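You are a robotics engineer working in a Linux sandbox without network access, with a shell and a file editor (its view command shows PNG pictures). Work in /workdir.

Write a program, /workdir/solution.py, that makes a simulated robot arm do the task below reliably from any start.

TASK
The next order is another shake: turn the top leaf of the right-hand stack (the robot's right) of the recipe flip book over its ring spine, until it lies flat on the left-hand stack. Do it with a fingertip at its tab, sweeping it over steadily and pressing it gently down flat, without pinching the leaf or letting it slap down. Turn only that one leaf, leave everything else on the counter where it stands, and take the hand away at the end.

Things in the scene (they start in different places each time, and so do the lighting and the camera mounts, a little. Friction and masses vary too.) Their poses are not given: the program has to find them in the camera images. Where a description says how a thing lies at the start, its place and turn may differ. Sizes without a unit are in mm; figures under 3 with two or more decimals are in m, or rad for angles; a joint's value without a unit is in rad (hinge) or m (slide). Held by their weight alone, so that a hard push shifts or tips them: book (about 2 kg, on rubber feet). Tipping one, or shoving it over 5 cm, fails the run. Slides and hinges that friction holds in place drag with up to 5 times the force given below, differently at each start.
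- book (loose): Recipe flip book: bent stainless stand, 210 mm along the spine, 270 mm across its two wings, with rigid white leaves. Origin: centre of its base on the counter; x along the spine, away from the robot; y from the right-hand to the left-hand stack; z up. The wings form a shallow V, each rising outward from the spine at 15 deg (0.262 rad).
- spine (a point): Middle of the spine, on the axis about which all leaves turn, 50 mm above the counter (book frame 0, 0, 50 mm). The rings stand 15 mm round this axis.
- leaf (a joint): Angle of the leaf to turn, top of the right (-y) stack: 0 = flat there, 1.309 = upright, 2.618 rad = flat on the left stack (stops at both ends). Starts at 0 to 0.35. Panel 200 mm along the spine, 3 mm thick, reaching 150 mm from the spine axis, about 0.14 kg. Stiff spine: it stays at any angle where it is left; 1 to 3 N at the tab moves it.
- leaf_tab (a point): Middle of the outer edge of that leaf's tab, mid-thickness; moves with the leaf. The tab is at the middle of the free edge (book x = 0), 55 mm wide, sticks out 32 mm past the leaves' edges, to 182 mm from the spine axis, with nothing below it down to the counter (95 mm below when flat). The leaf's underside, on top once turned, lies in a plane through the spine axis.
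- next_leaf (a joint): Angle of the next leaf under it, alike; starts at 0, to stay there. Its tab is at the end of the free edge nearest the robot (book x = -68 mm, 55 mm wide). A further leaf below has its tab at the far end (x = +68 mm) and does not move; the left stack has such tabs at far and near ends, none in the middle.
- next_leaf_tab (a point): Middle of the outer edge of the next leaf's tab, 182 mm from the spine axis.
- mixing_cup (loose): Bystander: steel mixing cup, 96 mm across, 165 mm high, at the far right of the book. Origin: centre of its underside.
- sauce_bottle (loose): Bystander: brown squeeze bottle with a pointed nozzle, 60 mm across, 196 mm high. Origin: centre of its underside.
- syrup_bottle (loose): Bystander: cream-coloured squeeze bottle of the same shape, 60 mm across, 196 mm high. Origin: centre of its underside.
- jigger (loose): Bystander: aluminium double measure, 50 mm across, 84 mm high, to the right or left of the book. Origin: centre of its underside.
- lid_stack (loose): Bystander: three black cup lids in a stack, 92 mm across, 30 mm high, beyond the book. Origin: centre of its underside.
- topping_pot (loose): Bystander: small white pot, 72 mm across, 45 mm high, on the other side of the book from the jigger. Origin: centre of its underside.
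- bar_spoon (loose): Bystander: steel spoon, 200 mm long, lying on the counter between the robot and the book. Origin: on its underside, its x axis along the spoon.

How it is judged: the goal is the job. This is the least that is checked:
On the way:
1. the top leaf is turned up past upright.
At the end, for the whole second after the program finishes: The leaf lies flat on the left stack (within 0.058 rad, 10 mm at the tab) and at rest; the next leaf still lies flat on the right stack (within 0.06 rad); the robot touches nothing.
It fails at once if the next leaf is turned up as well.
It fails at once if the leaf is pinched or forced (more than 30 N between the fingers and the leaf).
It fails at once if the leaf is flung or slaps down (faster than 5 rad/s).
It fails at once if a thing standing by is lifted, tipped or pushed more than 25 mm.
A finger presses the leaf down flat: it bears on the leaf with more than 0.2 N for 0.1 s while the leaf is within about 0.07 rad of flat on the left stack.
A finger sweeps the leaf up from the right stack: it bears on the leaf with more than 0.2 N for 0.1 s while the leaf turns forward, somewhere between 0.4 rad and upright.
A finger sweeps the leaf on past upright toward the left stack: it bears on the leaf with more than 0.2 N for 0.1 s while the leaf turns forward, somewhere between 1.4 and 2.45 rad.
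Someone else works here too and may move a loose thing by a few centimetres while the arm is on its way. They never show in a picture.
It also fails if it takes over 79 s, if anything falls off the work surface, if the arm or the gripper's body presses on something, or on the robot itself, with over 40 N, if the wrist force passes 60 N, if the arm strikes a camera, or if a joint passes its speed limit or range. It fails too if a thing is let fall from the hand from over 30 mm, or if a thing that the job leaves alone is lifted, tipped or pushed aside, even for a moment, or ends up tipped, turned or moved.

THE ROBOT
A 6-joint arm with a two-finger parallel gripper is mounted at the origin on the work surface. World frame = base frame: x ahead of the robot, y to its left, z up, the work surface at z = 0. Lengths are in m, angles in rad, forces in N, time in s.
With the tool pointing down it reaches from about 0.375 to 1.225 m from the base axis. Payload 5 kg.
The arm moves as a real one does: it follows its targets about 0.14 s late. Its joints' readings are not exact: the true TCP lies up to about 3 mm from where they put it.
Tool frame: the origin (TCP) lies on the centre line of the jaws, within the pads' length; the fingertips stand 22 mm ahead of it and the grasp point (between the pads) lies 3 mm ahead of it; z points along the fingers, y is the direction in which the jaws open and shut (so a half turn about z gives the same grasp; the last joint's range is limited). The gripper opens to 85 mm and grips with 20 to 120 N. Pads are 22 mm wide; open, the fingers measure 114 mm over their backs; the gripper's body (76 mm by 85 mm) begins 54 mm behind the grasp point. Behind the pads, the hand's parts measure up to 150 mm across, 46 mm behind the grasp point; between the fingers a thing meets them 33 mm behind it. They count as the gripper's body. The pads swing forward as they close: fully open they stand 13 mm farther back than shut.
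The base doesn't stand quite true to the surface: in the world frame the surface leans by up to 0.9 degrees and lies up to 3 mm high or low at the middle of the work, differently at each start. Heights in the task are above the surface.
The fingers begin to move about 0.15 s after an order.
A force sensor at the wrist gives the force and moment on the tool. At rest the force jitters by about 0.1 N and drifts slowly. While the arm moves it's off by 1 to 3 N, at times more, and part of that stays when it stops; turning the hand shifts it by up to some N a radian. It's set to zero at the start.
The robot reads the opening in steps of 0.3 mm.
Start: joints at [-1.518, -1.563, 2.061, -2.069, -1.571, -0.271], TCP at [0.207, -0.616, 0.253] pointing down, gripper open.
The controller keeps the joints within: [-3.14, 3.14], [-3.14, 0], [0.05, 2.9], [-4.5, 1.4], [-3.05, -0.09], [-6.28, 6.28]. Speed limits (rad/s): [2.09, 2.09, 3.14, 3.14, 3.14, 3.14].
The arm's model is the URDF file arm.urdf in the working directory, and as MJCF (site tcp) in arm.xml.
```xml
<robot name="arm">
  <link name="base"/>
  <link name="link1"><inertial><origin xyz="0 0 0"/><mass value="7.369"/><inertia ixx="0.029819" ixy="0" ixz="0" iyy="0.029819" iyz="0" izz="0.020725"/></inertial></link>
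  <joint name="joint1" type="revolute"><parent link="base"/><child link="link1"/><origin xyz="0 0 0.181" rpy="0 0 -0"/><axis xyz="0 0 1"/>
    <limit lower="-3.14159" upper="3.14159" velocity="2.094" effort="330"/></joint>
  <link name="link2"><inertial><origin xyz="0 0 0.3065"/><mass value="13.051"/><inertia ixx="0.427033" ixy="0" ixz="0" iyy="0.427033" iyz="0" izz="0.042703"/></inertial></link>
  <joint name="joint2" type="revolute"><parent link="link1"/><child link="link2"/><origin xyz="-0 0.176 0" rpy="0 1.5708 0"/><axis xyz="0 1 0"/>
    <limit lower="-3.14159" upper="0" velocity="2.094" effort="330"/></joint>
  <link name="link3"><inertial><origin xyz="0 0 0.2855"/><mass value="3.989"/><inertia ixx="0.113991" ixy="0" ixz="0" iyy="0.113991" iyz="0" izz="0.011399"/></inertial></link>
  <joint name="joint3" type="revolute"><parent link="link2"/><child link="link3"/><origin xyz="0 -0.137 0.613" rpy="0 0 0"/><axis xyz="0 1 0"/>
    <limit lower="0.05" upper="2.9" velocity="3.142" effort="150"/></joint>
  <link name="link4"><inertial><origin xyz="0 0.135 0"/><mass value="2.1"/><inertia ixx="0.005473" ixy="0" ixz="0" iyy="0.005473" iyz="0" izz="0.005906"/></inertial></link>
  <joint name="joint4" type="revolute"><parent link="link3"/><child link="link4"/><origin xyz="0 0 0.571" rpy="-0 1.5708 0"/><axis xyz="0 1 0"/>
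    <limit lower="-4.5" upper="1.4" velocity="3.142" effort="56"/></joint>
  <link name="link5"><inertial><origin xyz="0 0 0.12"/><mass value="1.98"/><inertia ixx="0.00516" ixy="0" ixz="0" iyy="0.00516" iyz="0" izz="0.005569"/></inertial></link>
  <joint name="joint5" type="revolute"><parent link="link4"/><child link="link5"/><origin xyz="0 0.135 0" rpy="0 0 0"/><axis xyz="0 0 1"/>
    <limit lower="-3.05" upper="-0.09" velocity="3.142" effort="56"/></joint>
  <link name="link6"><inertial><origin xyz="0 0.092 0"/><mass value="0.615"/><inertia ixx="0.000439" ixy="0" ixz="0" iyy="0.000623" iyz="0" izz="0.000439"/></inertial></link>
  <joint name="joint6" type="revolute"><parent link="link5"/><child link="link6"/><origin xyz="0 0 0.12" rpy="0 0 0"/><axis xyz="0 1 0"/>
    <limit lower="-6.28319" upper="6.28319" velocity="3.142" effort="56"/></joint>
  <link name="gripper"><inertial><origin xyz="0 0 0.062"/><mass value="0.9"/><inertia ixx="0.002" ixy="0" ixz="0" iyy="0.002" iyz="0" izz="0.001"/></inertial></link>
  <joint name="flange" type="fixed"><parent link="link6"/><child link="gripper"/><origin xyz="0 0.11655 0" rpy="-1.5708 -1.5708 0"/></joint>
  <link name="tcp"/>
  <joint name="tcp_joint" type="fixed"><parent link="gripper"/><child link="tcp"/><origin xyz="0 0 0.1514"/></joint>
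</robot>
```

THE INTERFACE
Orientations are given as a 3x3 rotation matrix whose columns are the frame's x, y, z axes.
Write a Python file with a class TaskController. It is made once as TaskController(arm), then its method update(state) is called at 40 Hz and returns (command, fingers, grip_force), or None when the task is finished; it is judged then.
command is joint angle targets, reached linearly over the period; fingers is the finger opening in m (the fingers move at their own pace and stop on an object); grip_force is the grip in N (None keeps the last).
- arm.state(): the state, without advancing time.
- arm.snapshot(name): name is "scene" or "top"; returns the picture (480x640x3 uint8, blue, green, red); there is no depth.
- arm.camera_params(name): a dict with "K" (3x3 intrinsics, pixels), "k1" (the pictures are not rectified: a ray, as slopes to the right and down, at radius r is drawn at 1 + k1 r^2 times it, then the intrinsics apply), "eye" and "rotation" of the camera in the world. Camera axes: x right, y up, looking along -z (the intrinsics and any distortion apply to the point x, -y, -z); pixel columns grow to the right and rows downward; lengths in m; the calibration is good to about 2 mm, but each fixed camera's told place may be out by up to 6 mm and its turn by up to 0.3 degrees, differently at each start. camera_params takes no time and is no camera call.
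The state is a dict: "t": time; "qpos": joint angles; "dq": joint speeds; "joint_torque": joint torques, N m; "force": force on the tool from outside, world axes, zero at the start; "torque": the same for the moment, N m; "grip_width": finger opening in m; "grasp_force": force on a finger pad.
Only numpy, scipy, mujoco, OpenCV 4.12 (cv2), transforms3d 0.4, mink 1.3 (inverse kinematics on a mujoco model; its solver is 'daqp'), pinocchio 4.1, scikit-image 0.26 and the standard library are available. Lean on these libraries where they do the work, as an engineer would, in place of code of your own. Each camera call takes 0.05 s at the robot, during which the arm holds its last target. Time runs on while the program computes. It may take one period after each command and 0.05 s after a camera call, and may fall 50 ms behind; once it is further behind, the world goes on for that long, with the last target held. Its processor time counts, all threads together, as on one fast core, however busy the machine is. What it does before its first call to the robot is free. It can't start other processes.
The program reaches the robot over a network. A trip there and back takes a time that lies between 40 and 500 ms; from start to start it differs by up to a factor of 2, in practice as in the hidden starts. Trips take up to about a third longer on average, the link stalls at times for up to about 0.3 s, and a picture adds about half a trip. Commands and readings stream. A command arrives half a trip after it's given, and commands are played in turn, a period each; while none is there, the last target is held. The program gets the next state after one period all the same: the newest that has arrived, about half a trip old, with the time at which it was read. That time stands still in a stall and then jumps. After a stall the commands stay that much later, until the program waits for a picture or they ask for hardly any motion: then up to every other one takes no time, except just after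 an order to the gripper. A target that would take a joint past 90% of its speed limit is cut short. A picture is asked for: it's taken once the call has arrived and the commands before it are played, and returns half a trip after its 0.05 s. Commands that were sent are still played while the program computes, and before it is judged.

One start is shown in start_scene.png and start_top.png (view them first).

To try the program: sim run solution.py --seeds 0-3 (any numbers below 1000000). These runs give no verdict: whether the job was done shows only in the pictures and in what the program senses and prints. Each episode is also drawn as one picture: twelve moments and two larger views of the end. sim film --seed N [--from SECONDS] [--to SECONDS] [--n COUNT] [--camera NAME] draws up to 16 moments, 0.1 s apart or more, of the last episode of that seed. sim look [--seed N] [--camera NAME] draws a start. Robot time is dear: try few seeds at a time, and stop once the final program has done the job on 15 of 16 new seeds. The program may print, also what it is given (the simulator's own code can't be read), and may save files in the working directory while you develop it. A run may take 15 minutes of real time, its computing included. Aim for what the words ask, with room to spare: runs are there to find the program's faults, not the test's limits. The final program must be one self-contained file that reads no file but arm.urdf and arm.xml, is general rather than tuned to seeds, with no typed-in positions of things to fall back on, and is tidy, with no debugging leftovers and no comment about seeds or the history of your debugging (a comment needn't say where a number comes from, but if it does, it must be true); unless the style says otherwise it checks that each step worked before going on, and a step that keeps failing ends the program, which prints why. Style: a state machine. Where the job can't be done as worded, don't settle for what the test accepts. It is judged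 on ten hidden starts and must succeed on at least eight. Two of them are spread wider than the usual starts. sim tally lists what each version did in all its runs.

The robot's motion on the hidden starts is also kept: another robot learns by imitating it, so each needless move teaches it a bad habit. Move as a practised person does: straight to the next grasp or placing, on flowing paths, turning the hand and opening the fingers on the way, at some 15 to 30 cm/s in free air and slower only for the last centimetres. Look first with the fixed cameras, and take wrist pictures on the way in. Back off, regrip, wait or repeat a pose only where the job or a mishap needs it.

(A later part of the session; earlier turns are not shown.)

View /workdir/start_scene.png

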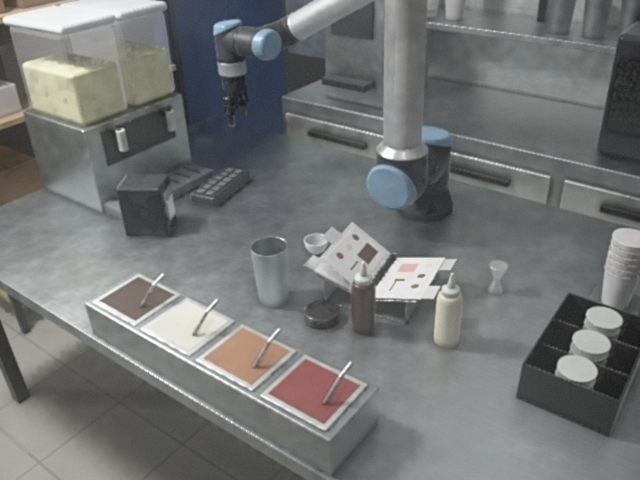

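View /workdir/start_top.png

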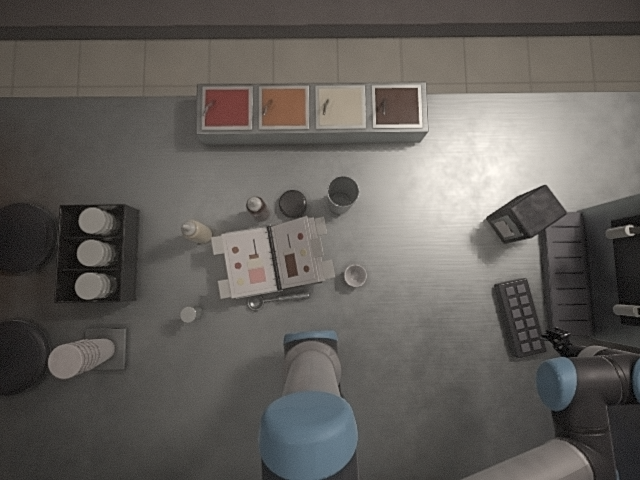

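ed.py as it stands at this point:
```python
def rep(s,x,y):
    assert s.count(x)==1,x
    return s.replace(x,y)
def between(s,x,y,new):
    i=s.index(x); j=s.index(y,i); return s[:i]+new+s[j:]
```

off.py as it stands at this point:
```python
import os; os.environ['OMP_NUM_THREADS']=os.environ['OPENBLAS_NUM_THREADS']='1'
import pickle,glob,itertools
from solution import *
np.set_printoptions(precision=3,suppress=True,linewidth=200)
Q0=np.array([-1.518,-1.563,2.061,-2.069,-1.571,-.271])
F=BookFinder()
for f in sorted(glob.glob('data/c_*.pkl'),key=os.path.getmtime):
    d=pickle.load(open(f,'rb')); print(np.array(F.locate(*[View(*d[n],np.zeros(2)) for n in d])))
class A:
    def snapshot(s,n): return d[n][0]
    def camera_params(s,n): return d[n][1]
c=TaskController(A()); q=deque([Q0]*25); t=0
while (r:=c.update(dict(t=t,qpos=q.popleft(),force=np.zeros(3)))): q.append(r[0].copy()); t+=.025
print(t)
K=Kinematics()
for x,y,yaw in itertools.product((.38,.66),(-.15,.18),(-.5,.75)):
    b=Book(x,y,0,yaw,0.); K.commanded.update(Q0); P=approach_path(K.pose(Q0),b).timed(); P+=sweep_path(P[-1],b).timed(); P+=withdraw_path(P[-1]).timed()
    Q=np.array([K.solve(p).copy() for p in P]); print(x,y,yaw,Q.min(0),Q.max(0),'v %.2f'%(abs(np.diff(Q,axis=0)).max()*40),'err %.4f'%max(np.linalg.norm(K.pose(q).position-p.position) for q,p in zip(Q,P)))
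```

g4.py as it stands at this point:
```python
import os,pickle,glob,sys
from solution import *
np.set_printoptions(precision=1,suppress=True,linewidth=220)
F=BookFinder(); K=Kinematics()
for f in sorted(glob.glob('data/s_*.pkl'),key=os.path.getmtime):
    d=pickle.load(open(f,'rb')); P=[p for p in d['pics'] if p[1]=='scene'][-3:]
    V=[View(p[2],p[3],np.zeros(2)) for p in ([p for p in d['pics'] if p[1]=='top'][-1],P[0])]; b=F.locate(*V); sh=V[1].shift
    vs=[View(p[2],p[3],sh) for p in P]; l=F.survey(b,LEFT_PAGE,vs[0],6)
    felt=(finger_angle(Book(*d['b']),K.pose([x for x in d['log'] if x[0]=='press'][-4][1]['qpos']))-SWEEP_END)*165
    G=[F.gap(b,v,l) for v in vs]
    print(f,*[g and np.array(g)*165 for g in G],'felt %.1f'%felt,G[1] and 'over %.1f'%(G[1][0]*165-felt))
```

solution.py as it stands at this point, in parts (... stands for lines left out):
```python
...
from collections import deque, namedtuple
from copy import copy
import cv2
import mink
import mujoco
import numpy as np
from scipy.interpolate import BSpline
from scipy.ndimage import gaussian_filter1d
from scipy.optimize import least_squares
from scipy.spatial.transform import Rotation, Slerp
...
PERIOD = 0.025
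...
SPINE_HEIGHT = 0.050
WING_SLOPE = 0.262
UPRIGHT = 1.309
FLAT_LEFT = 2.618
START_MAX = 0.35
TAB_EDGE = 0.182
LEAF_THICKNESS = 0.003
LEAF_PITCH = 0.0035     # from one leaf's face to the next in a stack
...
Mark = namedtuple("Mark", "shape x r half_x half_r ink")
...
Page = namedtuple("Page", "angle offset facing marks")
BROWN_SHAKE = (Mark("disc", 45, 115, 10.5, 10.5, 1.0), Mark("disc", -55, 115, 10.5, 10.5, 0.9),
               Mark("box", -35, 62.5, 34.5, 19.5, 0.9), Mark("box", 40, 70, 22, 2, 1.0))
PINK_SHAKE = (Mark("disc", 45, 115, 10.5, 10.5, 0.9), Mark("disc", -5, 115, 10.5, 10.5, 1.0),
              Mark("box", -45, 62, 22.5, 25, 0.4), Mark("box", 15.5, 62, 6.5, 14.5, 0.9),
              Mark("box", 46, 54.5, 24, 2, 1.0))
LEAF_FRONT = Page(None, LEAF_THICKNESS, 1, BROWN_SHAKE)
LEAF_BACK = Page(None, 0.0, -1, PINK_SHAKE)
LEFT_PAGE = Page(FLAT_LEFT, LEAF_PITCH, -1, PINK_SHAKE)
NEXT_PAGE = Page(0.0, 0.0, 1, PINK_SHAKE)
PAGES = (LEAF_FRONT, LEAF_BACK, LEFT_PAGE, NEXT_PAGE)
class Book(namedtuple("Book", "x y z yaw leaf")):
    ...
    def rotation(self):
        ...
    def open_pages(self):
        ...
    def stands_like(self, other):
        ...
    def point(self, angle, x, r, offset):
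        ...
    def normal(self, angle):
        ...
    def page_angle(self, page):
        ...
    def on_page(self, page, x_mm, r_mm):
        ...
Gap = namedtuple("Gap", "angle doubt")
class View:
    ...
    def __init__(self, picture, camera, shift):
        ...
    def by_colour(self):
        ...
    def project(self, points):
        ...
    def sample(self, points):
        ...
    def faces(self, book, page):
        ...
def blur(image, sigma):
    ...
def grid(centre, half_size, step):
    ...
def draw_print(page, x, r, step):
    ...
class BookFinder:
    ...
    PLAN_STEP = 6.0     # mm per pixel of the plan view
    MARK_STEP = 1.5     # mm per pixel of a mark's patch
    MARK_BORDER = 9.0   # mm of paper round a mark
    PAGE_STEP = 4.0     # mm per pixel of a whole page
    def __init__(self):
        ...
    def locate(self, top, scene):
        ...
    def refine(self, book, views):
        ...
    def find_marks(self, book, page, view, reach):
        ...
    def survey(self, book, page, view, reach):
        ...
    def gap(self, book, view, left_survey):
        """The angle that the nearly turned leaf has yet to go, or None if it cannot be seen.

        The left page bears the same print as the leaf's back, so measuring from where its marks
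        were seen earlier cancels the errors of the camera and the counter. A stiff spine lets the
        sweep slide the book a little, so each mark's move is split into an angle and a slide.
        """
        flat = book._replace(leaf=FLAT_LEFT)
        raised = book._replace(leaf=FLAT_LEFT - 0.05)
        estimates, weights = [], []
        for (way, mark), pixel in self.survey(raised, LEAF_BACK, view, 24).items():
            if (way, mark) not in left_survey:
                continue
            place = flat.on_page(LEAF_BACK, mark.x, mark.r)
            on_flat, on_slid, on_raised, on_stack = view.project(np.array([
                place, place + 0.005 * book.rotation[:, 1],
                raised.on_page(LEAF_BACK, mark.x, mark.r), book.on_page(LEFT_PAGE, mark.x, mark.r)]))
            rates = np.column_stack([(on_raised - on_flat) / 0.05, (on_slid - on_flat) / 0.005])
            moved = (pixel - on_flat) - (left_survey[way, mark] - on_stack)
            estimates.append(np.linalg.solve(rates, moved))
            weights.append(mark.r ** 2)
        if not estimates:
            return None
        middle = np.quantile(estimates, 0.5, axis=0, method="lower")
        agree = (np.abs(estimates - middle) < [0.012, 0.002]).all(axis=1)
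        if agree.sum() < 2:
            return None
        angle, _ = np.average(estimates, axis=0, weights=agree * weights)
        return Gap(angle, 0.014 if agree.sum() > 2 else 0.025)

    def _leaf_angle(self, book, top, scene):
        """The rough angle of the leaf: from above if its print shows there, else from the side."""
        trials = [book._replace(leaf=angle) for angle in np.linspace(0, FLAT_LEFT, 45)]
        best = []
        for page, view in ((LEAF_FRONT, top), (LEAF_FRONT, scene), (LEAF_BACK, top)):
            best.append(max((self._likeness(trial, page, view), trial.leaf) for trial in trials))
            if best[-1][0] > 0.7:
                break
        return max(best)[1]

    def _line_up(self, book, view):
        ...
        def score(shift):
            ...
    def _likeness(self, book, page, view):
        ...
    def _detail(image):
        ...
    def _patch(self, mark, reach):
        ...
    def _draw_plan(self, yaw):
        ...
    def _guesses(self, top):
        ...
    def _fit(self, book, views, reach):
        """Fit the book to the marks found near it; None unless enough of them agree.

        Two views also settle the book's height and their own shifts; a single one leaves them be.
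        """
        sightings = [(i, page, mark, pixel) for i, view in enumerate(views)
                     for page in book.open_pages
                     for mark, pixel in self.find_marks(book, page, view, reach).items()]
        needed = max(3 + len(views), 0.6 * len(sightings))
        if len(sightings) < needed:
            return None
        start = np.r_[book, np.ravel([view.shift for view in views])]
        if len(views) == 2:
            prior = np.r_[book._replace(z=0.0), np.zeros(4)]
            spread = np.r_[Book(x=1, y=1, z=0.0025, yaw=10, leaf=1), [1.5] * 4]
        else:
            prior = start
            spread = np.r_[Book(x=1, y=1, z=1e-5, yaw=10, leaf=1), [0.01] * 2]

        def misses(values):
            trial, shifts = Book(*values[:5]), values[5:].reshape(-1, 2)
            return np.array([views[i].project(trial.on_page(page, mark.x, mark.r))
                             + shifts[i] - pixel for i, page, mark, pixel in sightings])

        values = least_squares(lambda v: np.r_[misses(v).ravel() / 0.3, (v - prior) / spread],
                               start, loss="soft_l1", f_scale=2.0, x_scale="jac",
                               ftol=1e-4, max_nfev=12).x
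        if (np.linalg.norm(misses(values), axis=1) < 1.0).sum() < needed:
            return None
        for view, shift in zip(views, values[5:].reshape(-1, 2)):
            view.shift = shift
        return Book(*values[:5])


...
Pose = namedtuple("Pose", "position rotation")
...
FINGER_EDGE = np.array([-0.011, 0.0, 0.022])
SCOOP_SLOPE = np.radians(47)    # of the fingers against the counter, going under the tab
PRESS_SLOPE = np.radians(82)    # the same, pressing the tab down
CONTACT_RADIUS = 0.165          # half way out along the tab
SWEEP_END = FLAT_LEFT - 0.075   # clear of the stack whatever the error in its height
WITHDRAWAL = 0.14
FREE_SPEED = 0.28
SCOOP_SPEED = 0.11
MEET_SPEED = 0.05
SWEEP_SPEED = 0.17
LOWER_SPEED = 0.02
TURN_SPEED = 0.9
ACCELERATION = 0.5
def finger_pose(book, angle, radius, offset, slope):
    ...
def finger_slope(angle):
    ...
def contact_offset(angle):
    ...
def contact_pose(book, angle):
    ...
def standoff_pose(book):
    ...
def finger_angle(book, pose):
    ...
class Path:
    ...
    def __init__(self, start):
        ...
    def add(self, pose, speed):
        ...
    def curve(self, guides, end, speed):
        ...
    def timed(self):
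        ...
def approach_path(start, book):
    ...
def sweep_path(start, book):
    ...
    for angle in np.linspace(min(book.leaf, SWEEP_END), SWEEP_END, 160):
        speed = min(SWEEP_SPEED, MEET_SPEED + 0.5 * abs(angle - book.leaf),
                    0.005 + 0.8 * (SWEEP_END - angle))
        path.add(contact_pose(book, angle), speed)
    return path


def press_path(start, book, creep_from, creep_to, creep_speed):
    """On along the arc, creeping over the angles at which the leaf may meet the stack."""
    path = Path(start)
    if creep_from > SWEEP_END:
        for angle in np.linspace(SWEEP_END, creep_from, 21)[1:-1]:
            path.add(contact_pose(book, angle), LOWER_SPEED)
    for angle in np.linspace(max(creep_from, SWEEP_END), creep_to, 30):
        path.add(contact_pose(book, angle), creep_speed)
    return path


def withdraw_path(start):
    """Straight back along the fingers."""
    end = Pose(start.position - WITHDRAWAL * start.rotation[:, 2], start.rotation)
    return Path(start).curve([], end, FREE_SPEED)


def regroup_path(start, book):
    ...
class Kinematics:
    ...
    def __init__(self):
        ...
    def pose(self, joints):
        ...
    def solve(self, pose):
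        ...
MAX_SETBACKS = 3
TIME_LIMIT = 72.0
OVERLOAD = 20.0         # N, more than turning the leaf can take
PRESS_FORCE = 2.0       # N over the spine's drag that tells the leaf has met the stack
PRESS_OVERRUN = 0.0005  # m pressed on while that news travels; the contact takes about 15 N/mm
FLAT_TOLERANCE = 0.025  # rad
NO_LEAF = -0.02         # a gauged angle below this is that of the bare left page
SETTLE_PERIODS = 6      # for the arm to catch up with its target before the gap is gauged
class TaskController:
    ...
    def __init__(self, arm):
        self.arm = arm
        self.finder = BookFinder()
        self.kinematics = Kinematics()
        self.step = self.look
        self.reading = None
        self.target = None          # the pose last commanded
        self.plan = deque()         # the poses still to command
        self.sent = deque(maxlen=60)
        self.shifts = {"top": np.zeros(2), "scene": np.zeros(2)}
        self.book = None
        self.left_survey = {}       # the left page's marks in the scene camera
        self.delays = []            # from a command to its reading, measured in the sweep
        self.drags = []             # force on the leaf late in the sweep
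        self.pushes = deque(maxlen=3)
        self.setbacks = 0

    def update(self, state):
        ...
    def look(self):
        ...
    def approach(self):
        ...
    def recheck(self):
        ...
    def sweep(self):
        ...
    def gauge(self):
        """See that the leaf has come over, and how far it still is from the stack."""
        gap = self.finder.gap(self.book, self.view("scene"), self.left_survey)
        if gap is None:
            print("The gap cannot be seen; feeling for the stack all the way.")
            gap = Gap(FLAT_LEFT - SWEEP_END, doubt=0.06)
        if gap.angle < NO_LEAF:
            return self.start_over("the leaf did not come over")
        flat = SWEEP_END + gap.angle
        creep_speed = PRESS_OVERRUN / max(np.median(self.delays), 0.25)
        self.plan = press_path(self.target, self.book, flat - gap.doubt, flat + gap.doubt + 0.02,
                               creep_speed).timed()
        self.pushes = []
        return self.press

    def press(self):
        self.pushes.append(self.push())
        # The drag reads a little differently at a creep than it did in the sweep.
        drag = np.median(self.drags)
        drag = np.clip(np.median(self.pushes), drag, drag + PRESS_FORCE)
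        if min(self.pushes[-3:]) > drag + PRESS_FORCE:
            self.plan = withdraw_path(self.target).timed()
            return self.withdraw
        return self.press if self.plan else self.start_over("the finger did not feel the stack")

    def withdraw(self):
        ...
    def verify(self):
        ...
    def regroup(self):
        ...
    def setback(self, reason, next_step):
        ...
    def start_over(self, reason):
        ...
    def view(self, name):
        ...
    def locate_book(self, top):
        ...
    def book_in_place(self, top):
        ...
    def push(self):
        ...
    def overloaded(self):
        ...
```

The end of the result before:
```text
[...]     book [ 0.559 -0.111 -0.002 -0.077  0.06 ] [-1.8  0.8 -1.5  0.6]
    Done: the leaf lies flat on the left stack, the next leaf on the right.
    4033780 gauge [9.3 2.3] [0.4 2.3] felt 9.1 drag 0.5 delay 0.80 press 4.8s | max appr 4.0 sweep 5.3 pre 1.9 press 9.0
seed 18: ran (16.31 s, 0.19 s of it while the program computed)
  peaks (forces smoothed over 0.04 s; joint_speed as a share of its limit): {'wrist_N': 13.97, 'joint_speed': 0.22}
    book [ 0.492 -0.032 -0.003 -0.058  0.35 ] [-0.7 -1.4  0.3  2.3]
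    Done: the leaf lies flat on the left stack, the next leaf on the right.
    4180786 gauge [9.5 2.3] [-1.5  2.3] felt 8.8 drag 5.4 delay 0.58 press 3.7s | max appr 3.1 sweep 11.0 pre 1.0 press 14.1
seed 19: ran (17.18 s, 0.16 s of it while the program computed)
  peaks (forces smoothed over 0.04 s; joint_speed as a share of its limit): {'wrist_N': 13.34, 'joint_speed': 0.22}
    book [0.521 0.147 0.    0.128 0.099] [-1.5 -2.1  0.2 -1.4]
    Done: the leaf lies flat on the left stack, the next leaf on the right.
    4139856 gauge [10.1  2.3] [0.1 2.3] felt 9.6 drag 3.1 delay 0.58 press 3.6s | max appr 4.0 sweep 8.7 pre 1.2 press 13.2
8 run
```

```bash
cd /workdir; sed 's/^        if not estimates:/        self.dbg=np.array(estimates).reshape(-1,2)*[165,1e3]\n&/' solution.py > soldbg.py; cat > g5.py <<'E'
import os,pickle,glob,sys
from soldbg import *
np.set_printoptions(precision=1,suppress=True,linewidth=220)
F=BookFinder(); K=Kinematics(); rows=[]
for f in sorted(glob.glob('data/s_*.pkl'),key=os.path.getmtime):
    d=pickle.load(open(f,'rb')); P=[p for p in d['pics'] if p[1]=='scene'][-3:]
    if len(d['pics'])>7: continue
    V=[View(p[2],p[3],np.zeros(2)) for p in ([p for p in d['pics'] if p[1]=='top'][-1],P[0])]; b=F.locate(*V); sh=V[1].shift
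    vs=[View(p[2],p[3],sh) for p in P]; l=F.survey(b,LEFT_PAGE,vs[0],6)
    L=[x[1] for x in d['log'] if x[0]=='press']
    A=[(finger_angle(Book(*d['b']),K.pose(x['qpos']))-SWEEP_END)*165 for x in L]
    G=F.gap(b,vs[1],l)
    print(f[7:14],'yaw %.2f lag %.1f felt %.1f'%(b.yaw,A[0],A[-4]),G and 'over %.1f'%(G[0]*165-A[-4]),F.dbg[:,0]-A[-4],F.dbg[:,1])
    if any(k in f for k in sys.argv[1:]):
        print(np.array([A[::3],[-x['force']@b.normal(2.618) for x in L[::3]]])[:,:25])
        u,w=vs[0].project(b.point(2.6,0,.1,0)).astype(int)
        rows.append(np.hstack([cv2.resize(p[2][w-35:w+35,u-55:u+55],None,fx=5,fy=5,interpolation=cv2.INTER_CUBIC) for p in P]))
cv2.imwrite('t.png',np.vstack(rows))
E
python g5.py 4237410 4296478 3933092
```

View /workdir/t.png

```text
4105989 yaw 0.34 lag -0.4 felt 16.1 over 1.6 [ 1.4  0.3  2.3  1.5  2.2  1.9 -0. ] [ 0.1 -0.4  0.4  0.3  0.6  1.  -0.8]
3978967 yaw 0.04 lag -0.1 felt 9.9 over 1.0 [ 0.6  2.5 -3.2  0.6  1.5  0.4  1.2] [-0.1  0.5 -1.5 -0.3  0.7  0.  -0.2]
4044613 yaw 0.18 lag -0.0 felt 8.3 over 0.8 [ 0.1  2.7  2.   1.2 -0.4 -1.2  3. ] [-1.9  1.   0.4  0.  -0.2 -0.4  0.7]
4194380 yaw 0.32 lag -0.2 felt 8.6 over -0.2 [ 0.2 -3.3  0.1 -2.6  0.4 -0.8  0.3 -0.7] [-1.3 -1.2  0.2 -0.8 -0.2 -0.2  0.2 -0.1]
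4076872 yaw 0.06 lag -0.2 felt 10.7 over 1.5 [0.5 0.4 1.1 2.2 1.9 0.8 1.4] [-2.5  0.  -0.   0.2  2.4  0.1  0.9]
3792534 yaw -0.15 lag -0.4 felt 10.2 over 0.9 [ 1.4 -0.1 -0.9  1.3  1.  -2.2 -0.6] [ 1.8  1.4  0.9  1.8  0.9 -0.6  0.4]
4128546 yaw 0.13 lag -0.3 felt 11.7 over 1.5 [ 1.2 -0.5  0.7  0.9  2.7  2.8  1.9] [5.8 4.1 4.8 5.6 7.4 6.  5.3]
4103395 yaw 0.59 lag -0.2 felt 12.9 over -0.1 [-0.7 -0.8  1.6  0.2  0.4 -0.8  0.2] [-1.2 -0.7  1.  -0.5 -0.1 -0.6 -0.9]
4131484 yaw 0.11 lag -0.1 felt 7.4 over 0.1 [ 0.4 -0.4  2.2  0.1 -0.5  1.7  0. ] [-0.2  0.6  1.4 -0.4  0.1  1.  -0. ]
4071544 yaw -0.14 lag -0.2 felt 15.0 over 0.5 [ 1.4  0.9 -0.7] [2.  1.2 0. ]
4237410 yaw -0.11 lag -0.2 felt 9.7 over 2.4 [  3.2   2.   -0.5   2.7 -15.9   1.9] [ 1.5  0.9  0.   2.8 -9.5  0.5]
[[-0.2 -0.2 -0.2 -0.2 -0.2 -0.2 -0.1  0.2  0.9  1.7  2.9  4.8  6.3  7.4  8.6  9.3  9.6  9.6  9.7]
 [ 2.   2.1  2.   2.2  2.1  2.   2.   2.   2.   2.5  1.7  2.   1.5  2.   2.   2.2  2.3  3.6  4.6]]
4390140 yaw 0.12 lag -0.0 felt 11.3 over 1.2 [ 2.4 -1.1  1.5  0.5  1.5  0.6 -1.3 -0. ] [-0.1 -2.9  0.7  0.2  0.2 -0.1  0.1 -0.4]
3990694 yaw 0.26 lag -0.1 felt 12.9 over 0.6 [ 1.   0.2  2.   0.4 -0.4  0.8  0.5  1.  -0.7] [ 0.5 -0.5  1.1 -0.  -0.2  0.4  0.3  0.4 -0.2]
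4296478 yaw -0.31 lag -0.0 felt 10.0 None [-0.7  3.6] [-0.9  3. ]
[[-0.  -0.  -0.  -0.  -0.  -0.  -0.  -0.  -0.   0.1  0.5  1.3  2.1  2.2  2.2  2.6  2.7  2.7  2.7  2.8  2.8  2.9  2.9  3.   3. ]
 [ 1.9  1.7  1.7  1.8  1.8  1.9  1.8  1.8  2.   1.9  1.8  1.8  1.5  1.8  1.8  1.9  2.   2.2  2.   1.9  2.2  2.1  2.1  2.   1.9]]
3933092 yaw -0.51 lag -0.1 felt 9.2 over 2.1 [1.6 3.1 5.8 2.1 2.6] [1.6 2.1 3.3 2.3 2.2]
[[-0.1 -0.1 -0.1 -0.1 -0.1 -0.1 -0.1 -0.   0.3  1.1  2.   3.3  3.8  5.3  7.6  8.4  8.8  8.9  9.   9.1  9.1  9.2  9.2  9.2]
 [ 4.8  4.9  4.9  4.8  4.7  4.7  4.8  4.8  4.6  5.   4.8  5.   4.8  4.6  5.4  5.2  4.8  5.   4.9  5.   5.1  5.8  6.6  7.1]]
4033780 yaw -0.08 lag -0.1 felt 9.0 over 0.3 [ 1.4 -0.3 -1.8  2.4  1.7 -1.3] [-0.8  0.2 -0.9  0.5  1.8 -1.1]
4180786 yaw -0.06 lag -0.6 felt 8.8 over 0.7 [ 0.5  0.9  0.5  0.8  1.4  4.  -1.1] [6.4 6.3 5.7 5.2 5.7 6.1 3.9]
4139856 yaw 0.13 lag -0.3 felt 9.6 over 0.5 [ 0.6 -2.3 -8.2 -0.1  0.7  0.2  1.1  0.5] [ 0.2 -3.  -4.8  0.2  0.3  0.   0.7  0.6]
```

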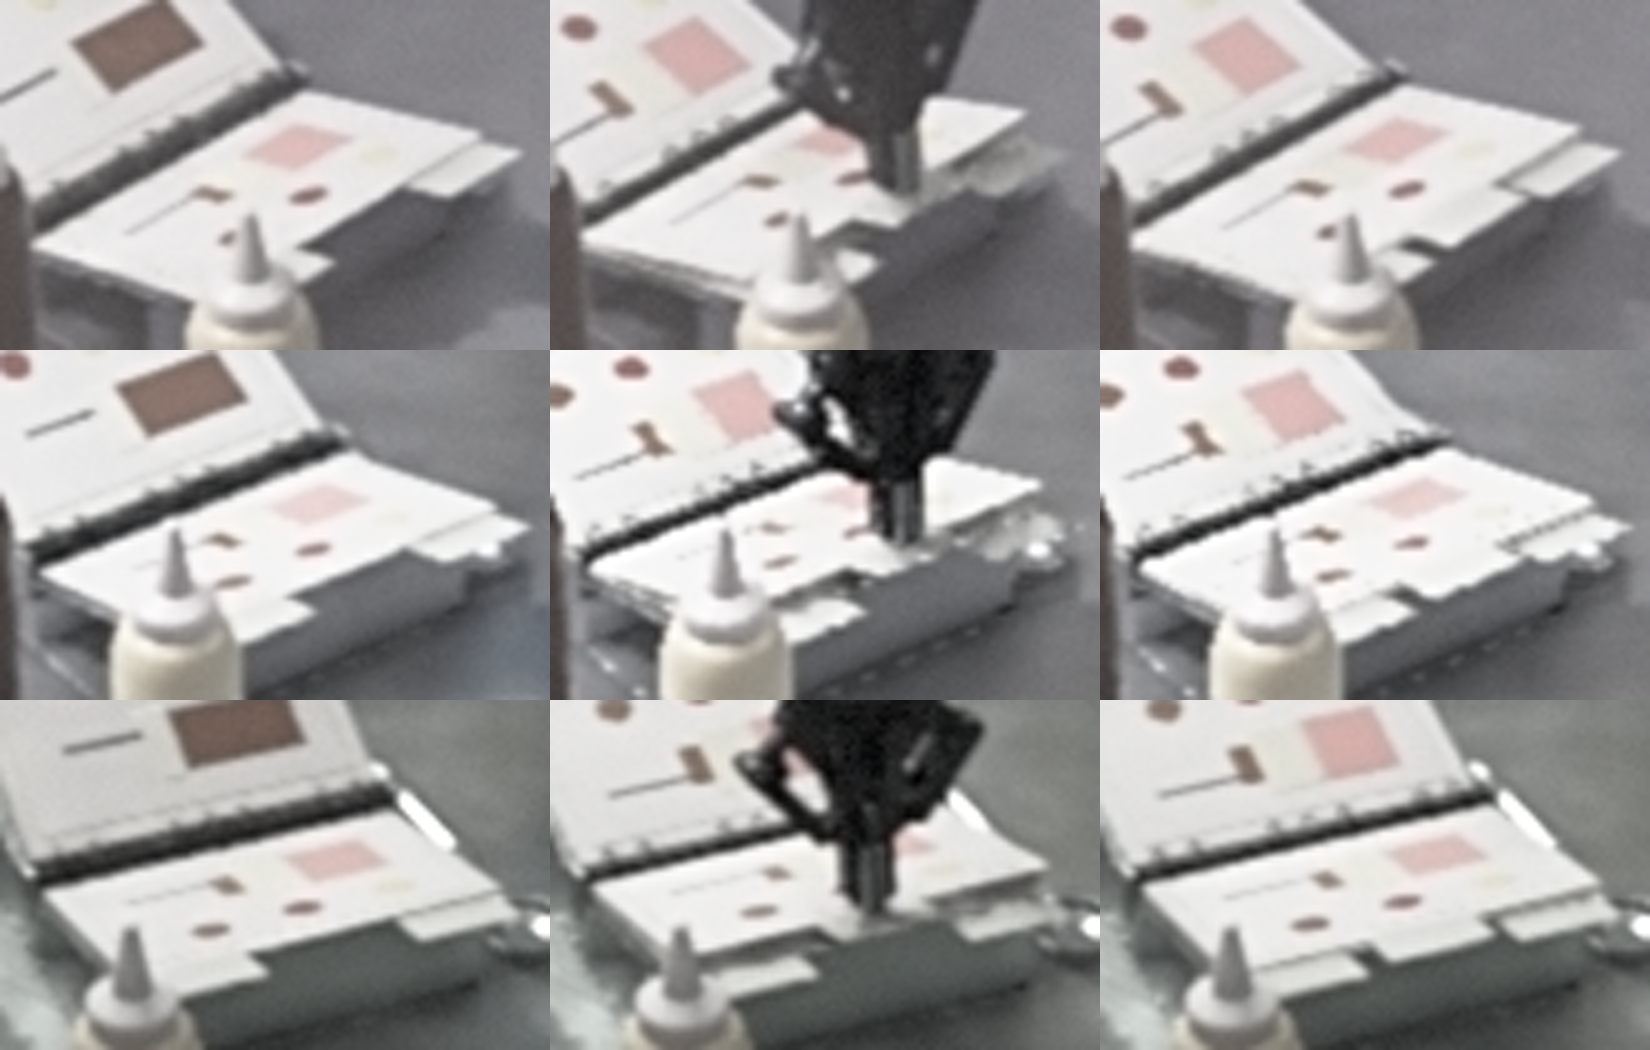

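```bash
cd /workdir; python - <<'E'
from ed import *
s=open('solution.py').read()
s=between(s,'        were seen earlier cancels','    def _leaf_angle','''        were seen earlier cancels the errors of the camera and the counter.
        """
        flat = book._replace(leaf=FLAT_LEFT)
        raised = book._replace(leaf=FLAT_LEFT - 0.05)
        rows = []
        for (way, mark), pixel in self.survey(raised, LEAF_BACK, view, 24).items():
            if (way, mark) in left_survey:
                place = flat.on_page(LEAF_BACK, mark.x, mark.r)
                on_flat, on_slid, on_raised, on_stack = view.project(np.array([
                    place, place + 0.005 * book.rotation[:, 1],
                    raised.on_page(LEAF_BACK, mark.x, mark.r),
                    book.on_page(LEFT_PAGE, mark.x, mark.r)]))
                rows.append(((pixel - on_flat) - (left_survey[way, mark] - on_stack),
                             (on_raised - on_flat) / 0.05, (on_slid - on_flat) / 0.005))
        if not rows:
            return None

        # A stiff spine lets the sweep slide the book a little to the left. Only a slide well above
        # the noise is allowed for: too little makes the gap look smaller, which is the safe side.
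        slide = np.median([np.linalg.solve(np.column_stack(rates), move)[1] for move, *rates in rows])
        moves, per_angle, per_slide = np.array(rows).swapaxes(0, 1)
        moves = moves - max(slide - 0.0015, 0.0) * per_slide
        weights = (per_angle ** 2).sum(axis=1)
        angles = (moves * per_angle).sum(axis=1) / weights
        agree = np.abs(angles - np.quantile(angles, 0.5, method="lower")) < 0.015
        agree &= np.linalg.norm(moves - angles[:, None] * per_angle, axis=1) < 1.5
        if agree.sum() < 2:
            return None
        return Gap(np.average(angles, weights=agree * weights), 0.02 if agree.sum() > 2 else 0.03)

''')
s=between(s,'def press_path','def withdraw_path','''def press_path(start, book, gap, creep_speed):
    """On along the arc, slowing to a creep where the leaf may meet the stack."""
    flat = SWEEP_END + gap.angle
    path = Path(start)
    for angle in np.arange(SWEEP_END, flat + gap.doubt + 0.02, 0.001)[1:]:
        to_go = (flat - angle) / gap.doubt
        path.add(contact_pose(book, angle),
                 LOWER_SPEED if to_go > 1 else creep_speed * np.interp(to_go, [0.2, 1], [1, 2.2]))
    return path


''')
s=between(s,'        flat = SWEEP_END + gap.angle\n        creep','        self.pushes = []\n        return','''        creep_speed = PRESS_OVERRUN / max(np.median(self.delays), 0.4)
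        self.plan = press_path(self.target, self.book, gap, creep_speed).timed()
''')
s=rep(s,'doubt=0.06)','doubt=0.055)')
s=rep(s,'''        self.pushes = []
        return''','''        self.pushes = {}
        return''')
s=rep(s,'self.pushes = deque(maxlen=3)','self.pushes = {}            # force in the press, by time of reading (stalls repeat one)')
s=rep(s,'        self.pushes.append(self.push())\n','        self.pushes[self.reading["t"]] = self.push()\n        pushes = list(self.pushes.values())\n')
s=rep(s,'np.median(self.pushes)','np.median(pushes)')
s=rep(s,'min(self.pushes[-3:])','min(pushes[-3:])')
s=rep(s,'ravel() / 0.3','ravel() / 0.5'); s=rep(s,'f_scale=2.0','f_scale=1.5')
open('solution.py','w').write(s)
E
rm data/s_4317174.pkl data/s_4313394.pkl; python g4.py; python off.py | head -16; sed -n '/^# -* moving/,$p' solution.py; awk 'length>100' solution.py
```

```text
data/s_4105989.pkl [-9.6  3.3] [17.5  3.3] [-0.4  3.3] felt 16.1 over 1.4
data/s_3978967.pkl [-9.5  3.3] [10.7  3.3] [0.1 3.3] felt 9.9 over 0.8
data/s_4044613.pkl [-9.5  3.3] [9.2 3.3] [0.1 3.3] felt 8.3 over 0.9
data/s_4194380.pkl [-9.3  3.3] [8.2 3.3] [-0.1  3.3] felt 8.6 over -0.4
data/s_4076872.pkl [-9.5  3.3] [12.   3.3] [-0.1  3.3] felt 10.7 over 1.3
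data/s_3792534.pkl [-9.5  3.3] [9.7 3.3] [-1.9  3.3] felt 10.2 over -0.5
data/s_4128546.pkl [-9.5  3.3] [11.6  3.3] [-1.5  3.3] felt 11.7 over -0.1
data/s_4103395.pkl [-5.   3.3] [13.1  3.3] [-0.7  3.3] felt 12.9 over 0.2
data/s_4131484.pkl [-9.5  3.3] [7.4 3.3] [0.  3.3] felt 7.4 over 0.0
data/s_4071544.pkl [-9.6  3.3] [13.7  3.3] [-1.3  3.3] felt 15.0 over -1.3
data/s_4237410.pkl [-9.5  3.3] [9.7 3.3] [0.1 3.3] felt 9.7 over 0.1
data/s_4390140.pkl [-9.5  3.3] [12.5  3.3] [-0.1  3.3] felt 11.3 over 1.2
data/s_3990694.pkl [-9.7  3.3] [13.3  3.3] [-0.   3.3] felt 12.9 over 0.4
data/s_4296478.pkl [-9.1  3.3] [10.9  5. ] [0.1 3.3] felt 10.0 over 1.0
data/s_3933092.pkl [-9.4  3.3] [9.9 3.3] [-0.5  3.3] felt 9.2 over 0.7
data/s_4033780.pkl [-9.5  3.3] [10.2  3.3] [0.  3.3] felt 9.0 over 1.1
data/s_4180786.pkl [-9.8  3.3] [8.2 3.3] [-2.8  3.3] felt 8.8 over -0.6
data/s_4139856.pkl [-9.2  3.3] [9.7 3.3] [-0.3  3.3] felt 9.6 over 0.1
[ 0.463  0.001 -0.001  0.343  0.037]
[0.548 0.054 0.001 0.177 0.272]
[ 0.522 -0.013 -0.     0.044  0.192]
[ 0.43   0.081 -0.002  0.32   0.106]
[ 0.604  0.027  0.     0.062 -0.002]
[ 0.559  0.04   0.001 -0.243  0.235]
[ 0.507 -0.058  0.    -0.145  0.092]
[ 0.51  -0.082 -0.     0.136  0.34 ]
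[ 0.519  0.119 -0.001  0.59   0.298]
[ 0.476  0.085 -0.     0.107  0.258]
[ 0.547 -0.077 -0.001 -0.136  0.07 ]
[ 0.604  0.032 -0.001  0.109  0.171]
Trying again: the leaf did not come over.
Trying again: the leaf did not come over.
Giving up: the leaf did not come over.
23.449999999999736
# ---------------------------------------------------------------- moving

Pose = namedtuple("Pose", "position rotation")

# The edge of the shut fingertips that bears on the tab, in the tool frame.
FINGER_EDGE = np.array([-0.011, 0.0, 0.022])
SCOOP_SLOPE = np.radians(47)    # of the fingers against the counter, going under the tab
PRESS_SLOPE = np.radians(82)    # the same, pressing the tab down
CONTACT_RADIUS = 0.165          # half way out along the tab
SWEEP_END = FLAT_LEFT - 0.075   # clear of the stack whatever the error in its height
WITHDRAWAL = 0.14

FREE_SPEED = 0.28
SCOOP_SPEED = 0.11
MEET_SPEED = 0.05
SWEEP_SPEED = 0.17
LOWER_SPEED = 0.02
TURN_SPEED = 0.9
ACCELERATION = 0.5


def finger_pose(book, angle, radius, offset, slope):
    """Tool pose with the finger edge at a place relative to a leaf at this angle."""
    across = book.rotation @ [-1.0, 0.0, 0.0]
    along = book.rotation @ [0.0, np.cos(slope), -np.sin(slope)]
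    rotation = np.column_stack([np.cross(across, along), across, along])
    return Pose(book.point(angle, 0.0, radius, offset) - rotation @ FINGER_EDGE, rotation)


def finger_slope(angle):
    """The hand keeps its slope until the leaf is as steep, then rights itself along the arc."""
    return np.interp(angle, [SCOOP_SLOPE - WING_SLOPE, FLAT_LEFT - 0.15], [SCOOP_SLOPE, PRESS_SLOPE])


def contact_offset(angle):
    """While the fingers are steeper than the leaf, the tab rides on their side, above the tip."""
    return -(TAB_EDGE - CONTACT_RADIUS) * np.tan(max(finger_slope(angle) - WING_SLOPE - angle, 0))


def contact_pose(book, angle):
    """Tool pose that holds the leaf at this angle."""
    return finger_pose(book, angle, CONTACT_RADIUS, contact_offset(angle), finger_slope(angle))


def standoff_pose(book):
    """Where the scoop starts: beyond and above the tab, or behind it if the leaf is well up."""
    radius = np.interp(book.leaf, [UPRIGHT, 2.2], [0.235, 0.19])
    offset = np.interp(book.leaf, [0.4, 1.0], [0.025, -0.04])
    return finger_pose(book, book.leaf, radius, offset, finger_slope(book.leaf))


def finger_angle(book, pose):
    """The angle of a leaf whose underside passes through the finger edge."""
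    edge = pose.position + pose.rotation @ FINGER_EDGE
    _, y, z = (edge - book.point(0, 0, 0, 0)) @ book.rotation
    return np.arctan2(z, -y) - WING_SLOPE


class Path:
    """A tool path, built up piece by piece and run through without stopping."""

    def __init__(self, start):
        self.poses = [start]
        self.limits = [0.0]

    def add(self, pose, speed):
        self.poses.append(pose)
        self.limits.append(speed)

    def curve(self, guides, end, speed):
        """Go on to the end pose along a spline drawn toward the guide points."""
        start = self.poses[-1]
        points = np.array([start.position, *guides, end.position])
        degree = min(3, len(points) - 1)
        knots = np.pad(np.linspace(0, 1, len(points) - degree + 1), degree, mode="edge")
        share = np.linspace(0, 1, 151)[1:]
        turn = Slerp([0, 1], Rotation.from_matrix([start.rotation, end.rotation]))
        for position, rotation in zip(BSpline(knots, points, degree)(share),
                                      turn(share ** 2 * (3 - 2 * share)).as_matrix()):
            self.add(Pose(position, rotation), speed)
        return self

    def timed(self):
        """One pose a period, from rest to rest, within the speed and acceleration limits."""
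        positions = np.array([pose.position for pose in self.poses])
        rotations = Rotation.from_matrix([pose.rotation for pose in self.poses])
        turns = (rotations[:-1].inv() * rotations[1:]).magnitude()
        steps = np.maximum(np.linalg.norm(np.diff(positions, axis=0), axis=1),
                           turns * FREE_SPEED / TURN_SPEED) + 1e-9
        speeds = np.r_[self.limits[:-1], 0.0]
        for i, step in enumerate(steps):
            speeds[i + 1] = min(speeds[i + 1], np.sqrt(speeds[i] ** 2 + 2 * ACCELERATION * step))
        for i, step in reversed(list(enumerate(steps))):
            speeds[i] = min(speeds[i], np.sqrt(speeds[i + 1] ** 2 + 2 * ACCELERATION * step))
        times = np.r_[0, np.cumsum(2 * steps / (speeds[:-1] + speeds[1:]))]
        ticks = np.clip(np.arange(-2 * PERIOD, times[-1] + 4 * PERIOD, PERIOD), 0, times[-1])
        track = np.column_stack([np.interp(ticks, times, axis) for axis in positions.T])
        track = gaussian_filter1d(track, 1.5, axis=0, mode="nearest")
        return deque(map(Pose, track, Slerp(times, rotations)(ticks).as_matrix()))


def approach_path(start, book):
    """To the standoff beside the tab, coming down on it from above the things standing by."""
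    end = standoff_pose(book)
    guide = end.position + 0.2 * (start.position - end.position)
    guide[2] = max(start.position[2], end.position[2])
    return Path(start).curve([guide], end, FREE_SPEED)


def sweep_path(start, book):
    """Scoop round the tab's edge, carry it over the spine and ease off above the left stack."""
    slope, touch = finger_slope(book.leaf), contact_offset(book.leaf)
    *guides, below = (finger_pose(book, book.leaf, radius, touch - gap, slope) for radius, gap in (
        (TAB_EDGE + 0.025, 0.005), (CONTACT_RADIUS + 0.015, 0.015), (CONTACT_RADIUS, 0.015),
        (CONTACT_RADIUS, 0.006 if book.leaf < UPRIGHT else 0.013)))
    standoff = standoff_pose(book)
    if np.linalg.norm(standoff.position - start.position) > 0.005:
        guides.insert(0, standoff)
    path = Path(start).curve([guide.position for guide in guides], below, SCOOP_SPEED)
    for angle in np.linspace(min(book.leaf, SWEEP_END), SWEEP_END, 160):
        speed = min(SWEEP_SPEED, MEET_SPEED + 0.5 * abs(angle - book.leaf),
                    0.005 + 0.8 * (SWEEP_END - angle))
        path.add(contact_pose(book, angle), speed)
    return path


def press_path(start, book, gap, creep_speed):
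    """On along the arc, slowing to a creep where the leaf may meet the stack."""
    flat = SWEEP_END + gap.angle
    path = Path(start)
    for angle in np.arange(SWEEP_END, flat + gap.doubt + 0.02, 0.001)[1:]:
        to_go = (flat - angle) / gap.doubt
        path.add(contact_pose(book, angle),
                 LOWER_SPEED if to_go > 1 else creep_speed * np.interp(to_go, [0.2, 1], [1, 2.2]))
    return path


def withdraw_path(start):
    """Straight back along the fingers."""
    end = Pose(start.position - WITHDRAWAL * start.rotation[:, 2], start.rotation)
    return Path(start).curve([], end, FREE_SPEED)


def regroup_path(start, book):
    """Clear of the leaf and over to the right of the book, where the arm hides none of it."""
    guides = [start.position - WITHDRAWAL * start.rotation[:, 2]]
    if finger_angle(book, start) > UPRIGHT:
        guides.append(book.point(UPRIGHT + 0.2, 0.0, 0.33, 0.0))
    return Path(start).curve(guides, finger_pose(book, 0.45, 0.29, 0.0, SCOOP_SLOPE), FREE_SPEED)


class Kinematics:
    """Forward and inverse kinematics; the inverse follows on from its last answer."""

    def __init__(self):
        model = mujoco.MjModel.from_xml_path("arm.xml")
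        self.measured = mink.Configuration(model)
        self.commanded = mink.Configuration(model)
        self.task = mink.FrameTask("tcp", "site", position_cost=1.0, orientation_cost=0.3)
        self.limits = [mink.ConfigurationLimit(model, min_distance_from_limits=0.02)]

    def pose(self, joints):
        self.measured.update(joints)
        frame = self.measured.get_transform_frame_to_world("tcp", "site")
        return Pose(frame.translation(), frame.rotation().as_matrix())

    def solve(self, pose):
        self.task.set_target(mink.SE3.from_rotation_and_translation(
            mink.SO3.from_matrix(pose.rotation), pose.position))
        for _ in range(2):
            velocity = mink.solve_ik(self.commanded, [self.task], PERIOD, "daqp", damping=1e-6,
                                     limits=self.limits)
            self.commanded.integrate_inplace(velocity, PERIOD)
        return self.commanded.q


# ---------------------------------------------------------------- the job

MAX_SETBACKS = 3
TIME_LIMIT = 72.0
OVERLOAD = 20.0         # N, more than turning the leaf can take
PRESS_FORCE = 2.0       # N over the spine's drag that tells the leaf has met the stack
PRESS_OVERRUN = 0.0005  # m pressed on while that news travels; the contact takes about 15 N/mm
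FLAT_TOLERANCE = 0.025  # rad
NO_LEAF = -0.02         # a gauged angle below this is that of the bare left page
SETTLE_PERIODS = 6      # for the arm to catch up with its target before the gap is gauged


class TaskController:
    """Each state is a method, run once a period, that returns the next state (None to finish)."""

    def __init__(self, arm):
        self.arm = arm
        self.finder = BookFinder()
        self.kinematics = Kinematics()
        self.step = self.look
        self.reading = None
        self.target = None          # the pose last commanded
        self.plan = deque()         # the poses still to command
        self.sent = deque(maxlen=60)
        self.shifts = {"top": np.zeros(2), "scene": np.zeros(2)}
        self.book = None
        self.left_survey = {}       # the left page's marks in the scene camera
        self.delays = []            # from a command to its reading, measured in the sweep
        self.drags = []             # force on the leaf late in the sweep
        self.pushes = {}            # force in the press, by time of reading (stalls repeat one)
        self.setbacks = 0

    def update(self, state):
        self.reading = state
        if self.target is None:
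            self.kinematics.commanded.update(state["qpos"])
            self.target = self.kinematics.pose(state["qpos"])
        if state["t"] > TIME_LIMIT:
            print("Giving up: out of time.")
            return None
        self.step = self.step()
        if self.step is None:
            return None
        if self.plan:
            self.target = self.plan.popleft()
        self.sent.appendleft(self.target.position)
        return self.kinematics.solve(self.target), 0.0, 20.0

    # States

    def look(self):
        if not self.locate_book(self.view("top")):
            return self.setback("the book is not to be seen", self.look)
        self.plan = approach_path(self.target, self.book).timed()
        return self.approach

    def approach(self):
        if self.overloaded():
            return self.start_over("the hand met something on its way")
        return self.approach if self.plan else self.recheck

    def recheck(self):
        """Look once more before going in, as the book may have been moved meanwhile."""
        reached = self.kinematics.pose(self.kinematics.commanded.q)
        if np.linalg.norm(reached.position - self.target.position) > 0.002:
            print("Giving up: the tab is out of reach.")
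            return None
        top = self.view("top")
        if not self.book_in_place(top):
            print("The book has been moved.")
            if not self.locate_book(top):
                return self.start_over("the book is lost from sight")
        self.delays, self.drags = [], []
        self.plan = sweep_path(self.target, self.book).timed()
        self.plan.extend([self.plan[-1]] * SETTLE_PERIODS)
        return self.sweep

    def sweep(self):
        if self.overloaded():
            return self.start_over("the leaf resists")
        pose = self.kinematics.pose(self.reading["qpos"])
        angle = finger_angle(self.book, pose)
        if angle > UPRIGHT:
            age = np.argmin(np.linalg.norm(np.array(self.sent) - pose.position, axis=1))
            self.delays.append((age + 1) * PERIOD)
        if angle > SWEEP_END - 0.3:
            self.drags.append(self.push())
        return self.sweep if self.plan or not self.drags else self.gauge

    def gauge(self):
        """See that the leaf has come over, and how far it still is from the stack."""
        gap = self.finder.gap(self.book, self.view("scene"), self.left_survey)
        if gap is None:
            print("The gap cannot be seen; feeling for the stack all the way.")
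            gap = Gap(FLAT_LEFT - SWEEP_END, doubt=0.055)
        if gap.angle < NO_LEAF:
            return self.start_over("the leaf did not come over")
        creep_speed = PRESS_OVERRUN / max(np.median(self.delays), 0.4)
        self.plan = press_path(self.target, self.book, gap, creep_speed).timed()
        self.pushes = {}
        return self.press

    def press(self):
        self.pushes[self.reading["t"]] = self.push()
        pushes = list(self.pushes.values())
        # The drag reads a little differently at a creep than it did in the sweep.
        drag = np.median(self.drags)
        drag = np.clip(np.median(pushes), drag, drag + PRESS_FORCE)
        if min(pushes[-3:]) > drag + PRESS_FORCE:
            self.plan = withdraw_path(self.target).timed()
            return self.withdraw
        return self.press if self.plan else self.start_over("the finger did not feel the stack")

    def withdraw(self):
        return self.withdraw if self.plan else self.verify

    def verify(self):
        scene = self.view("scene")
        gap = self.finder.gap(self.book, scene, self.left_survey)
        if gap is not None and not NO_LEAF < gap.angle < FLAT_TOLERANCE:
            return self.start_over("the leaf does not lie flat")
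        if len(self.finder.find_marks(self.book, NEXT_PAGE, scene, 9)) < 2:
            print("The leaf is pressed down, but the next leaf is not seen lying flat.")
        elif gap is None:
            print("The leaf was felt to meet the left stack, but the picture cannot confirm it.")
        else:
            print("Done: the leaf lies flat on the left stack, the next leaf on the right.")
        return None

    def regroup(self):
        return self.regroup if self.plan else self.look

    # Helpers

    def setback(self, reason, next_step):
        self.setbacks += 1
        if self.setbacks >= MAX_SETBACKS:
            print(f"Giving up: {reason}.")
            return None
        print(f"Trying again: {reason}.")
        return next_step

    def start_over(self, reason):
        self.plan = regroup_path(self.target, self.book).timed()
        return self.setback(reason, self.regroup)

    def view(self, name):
        return View(self.arm.snapshot(name), self.arm.camera_params(name), self.shifts[name])

    def locate_book(self, top):
        """Find the book from this top view and a new scene picture; False if that fails."""
        scene = self.view("scene")
        book = self.finder.locate(top, scene)
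        if book is None:
            return False
        self.shifts = {"top": top.shift, "scene": scene.shift}
        if LEFT_PAGE in book.open_pages:
            self.left_survey = self.finder.survey(book, LEFT_PAGE, scene, 6)
        elif self.book is None or not book.stands_like(self.book):
            self.left_survey = {}
        self.book = book
        return True

    def book_in_place(self, top):
        book = self.finder.refine(self.book, [top])
        return book is not None and book.stands_like(self.book)

    def push(self):
        """Force of the finger toward the left stack."""
        return -self.reading["force"] @ self.book.normal(FLAT_LEFT)

    def overloaded(self):
        return np.linalg.norm(self.reading["force"]) > OVERLOAD
        slide = np.median([np.linalg.solve(np.column_stack(rates), move)[1] for move, *rates in rows])
    return np.interp(angle, [SCOOP_SLOPE - WING_SLOPE, FLAT_LEFT - 0.15], [SCOOP_SLOPE, PRESS_SLOPE])
```

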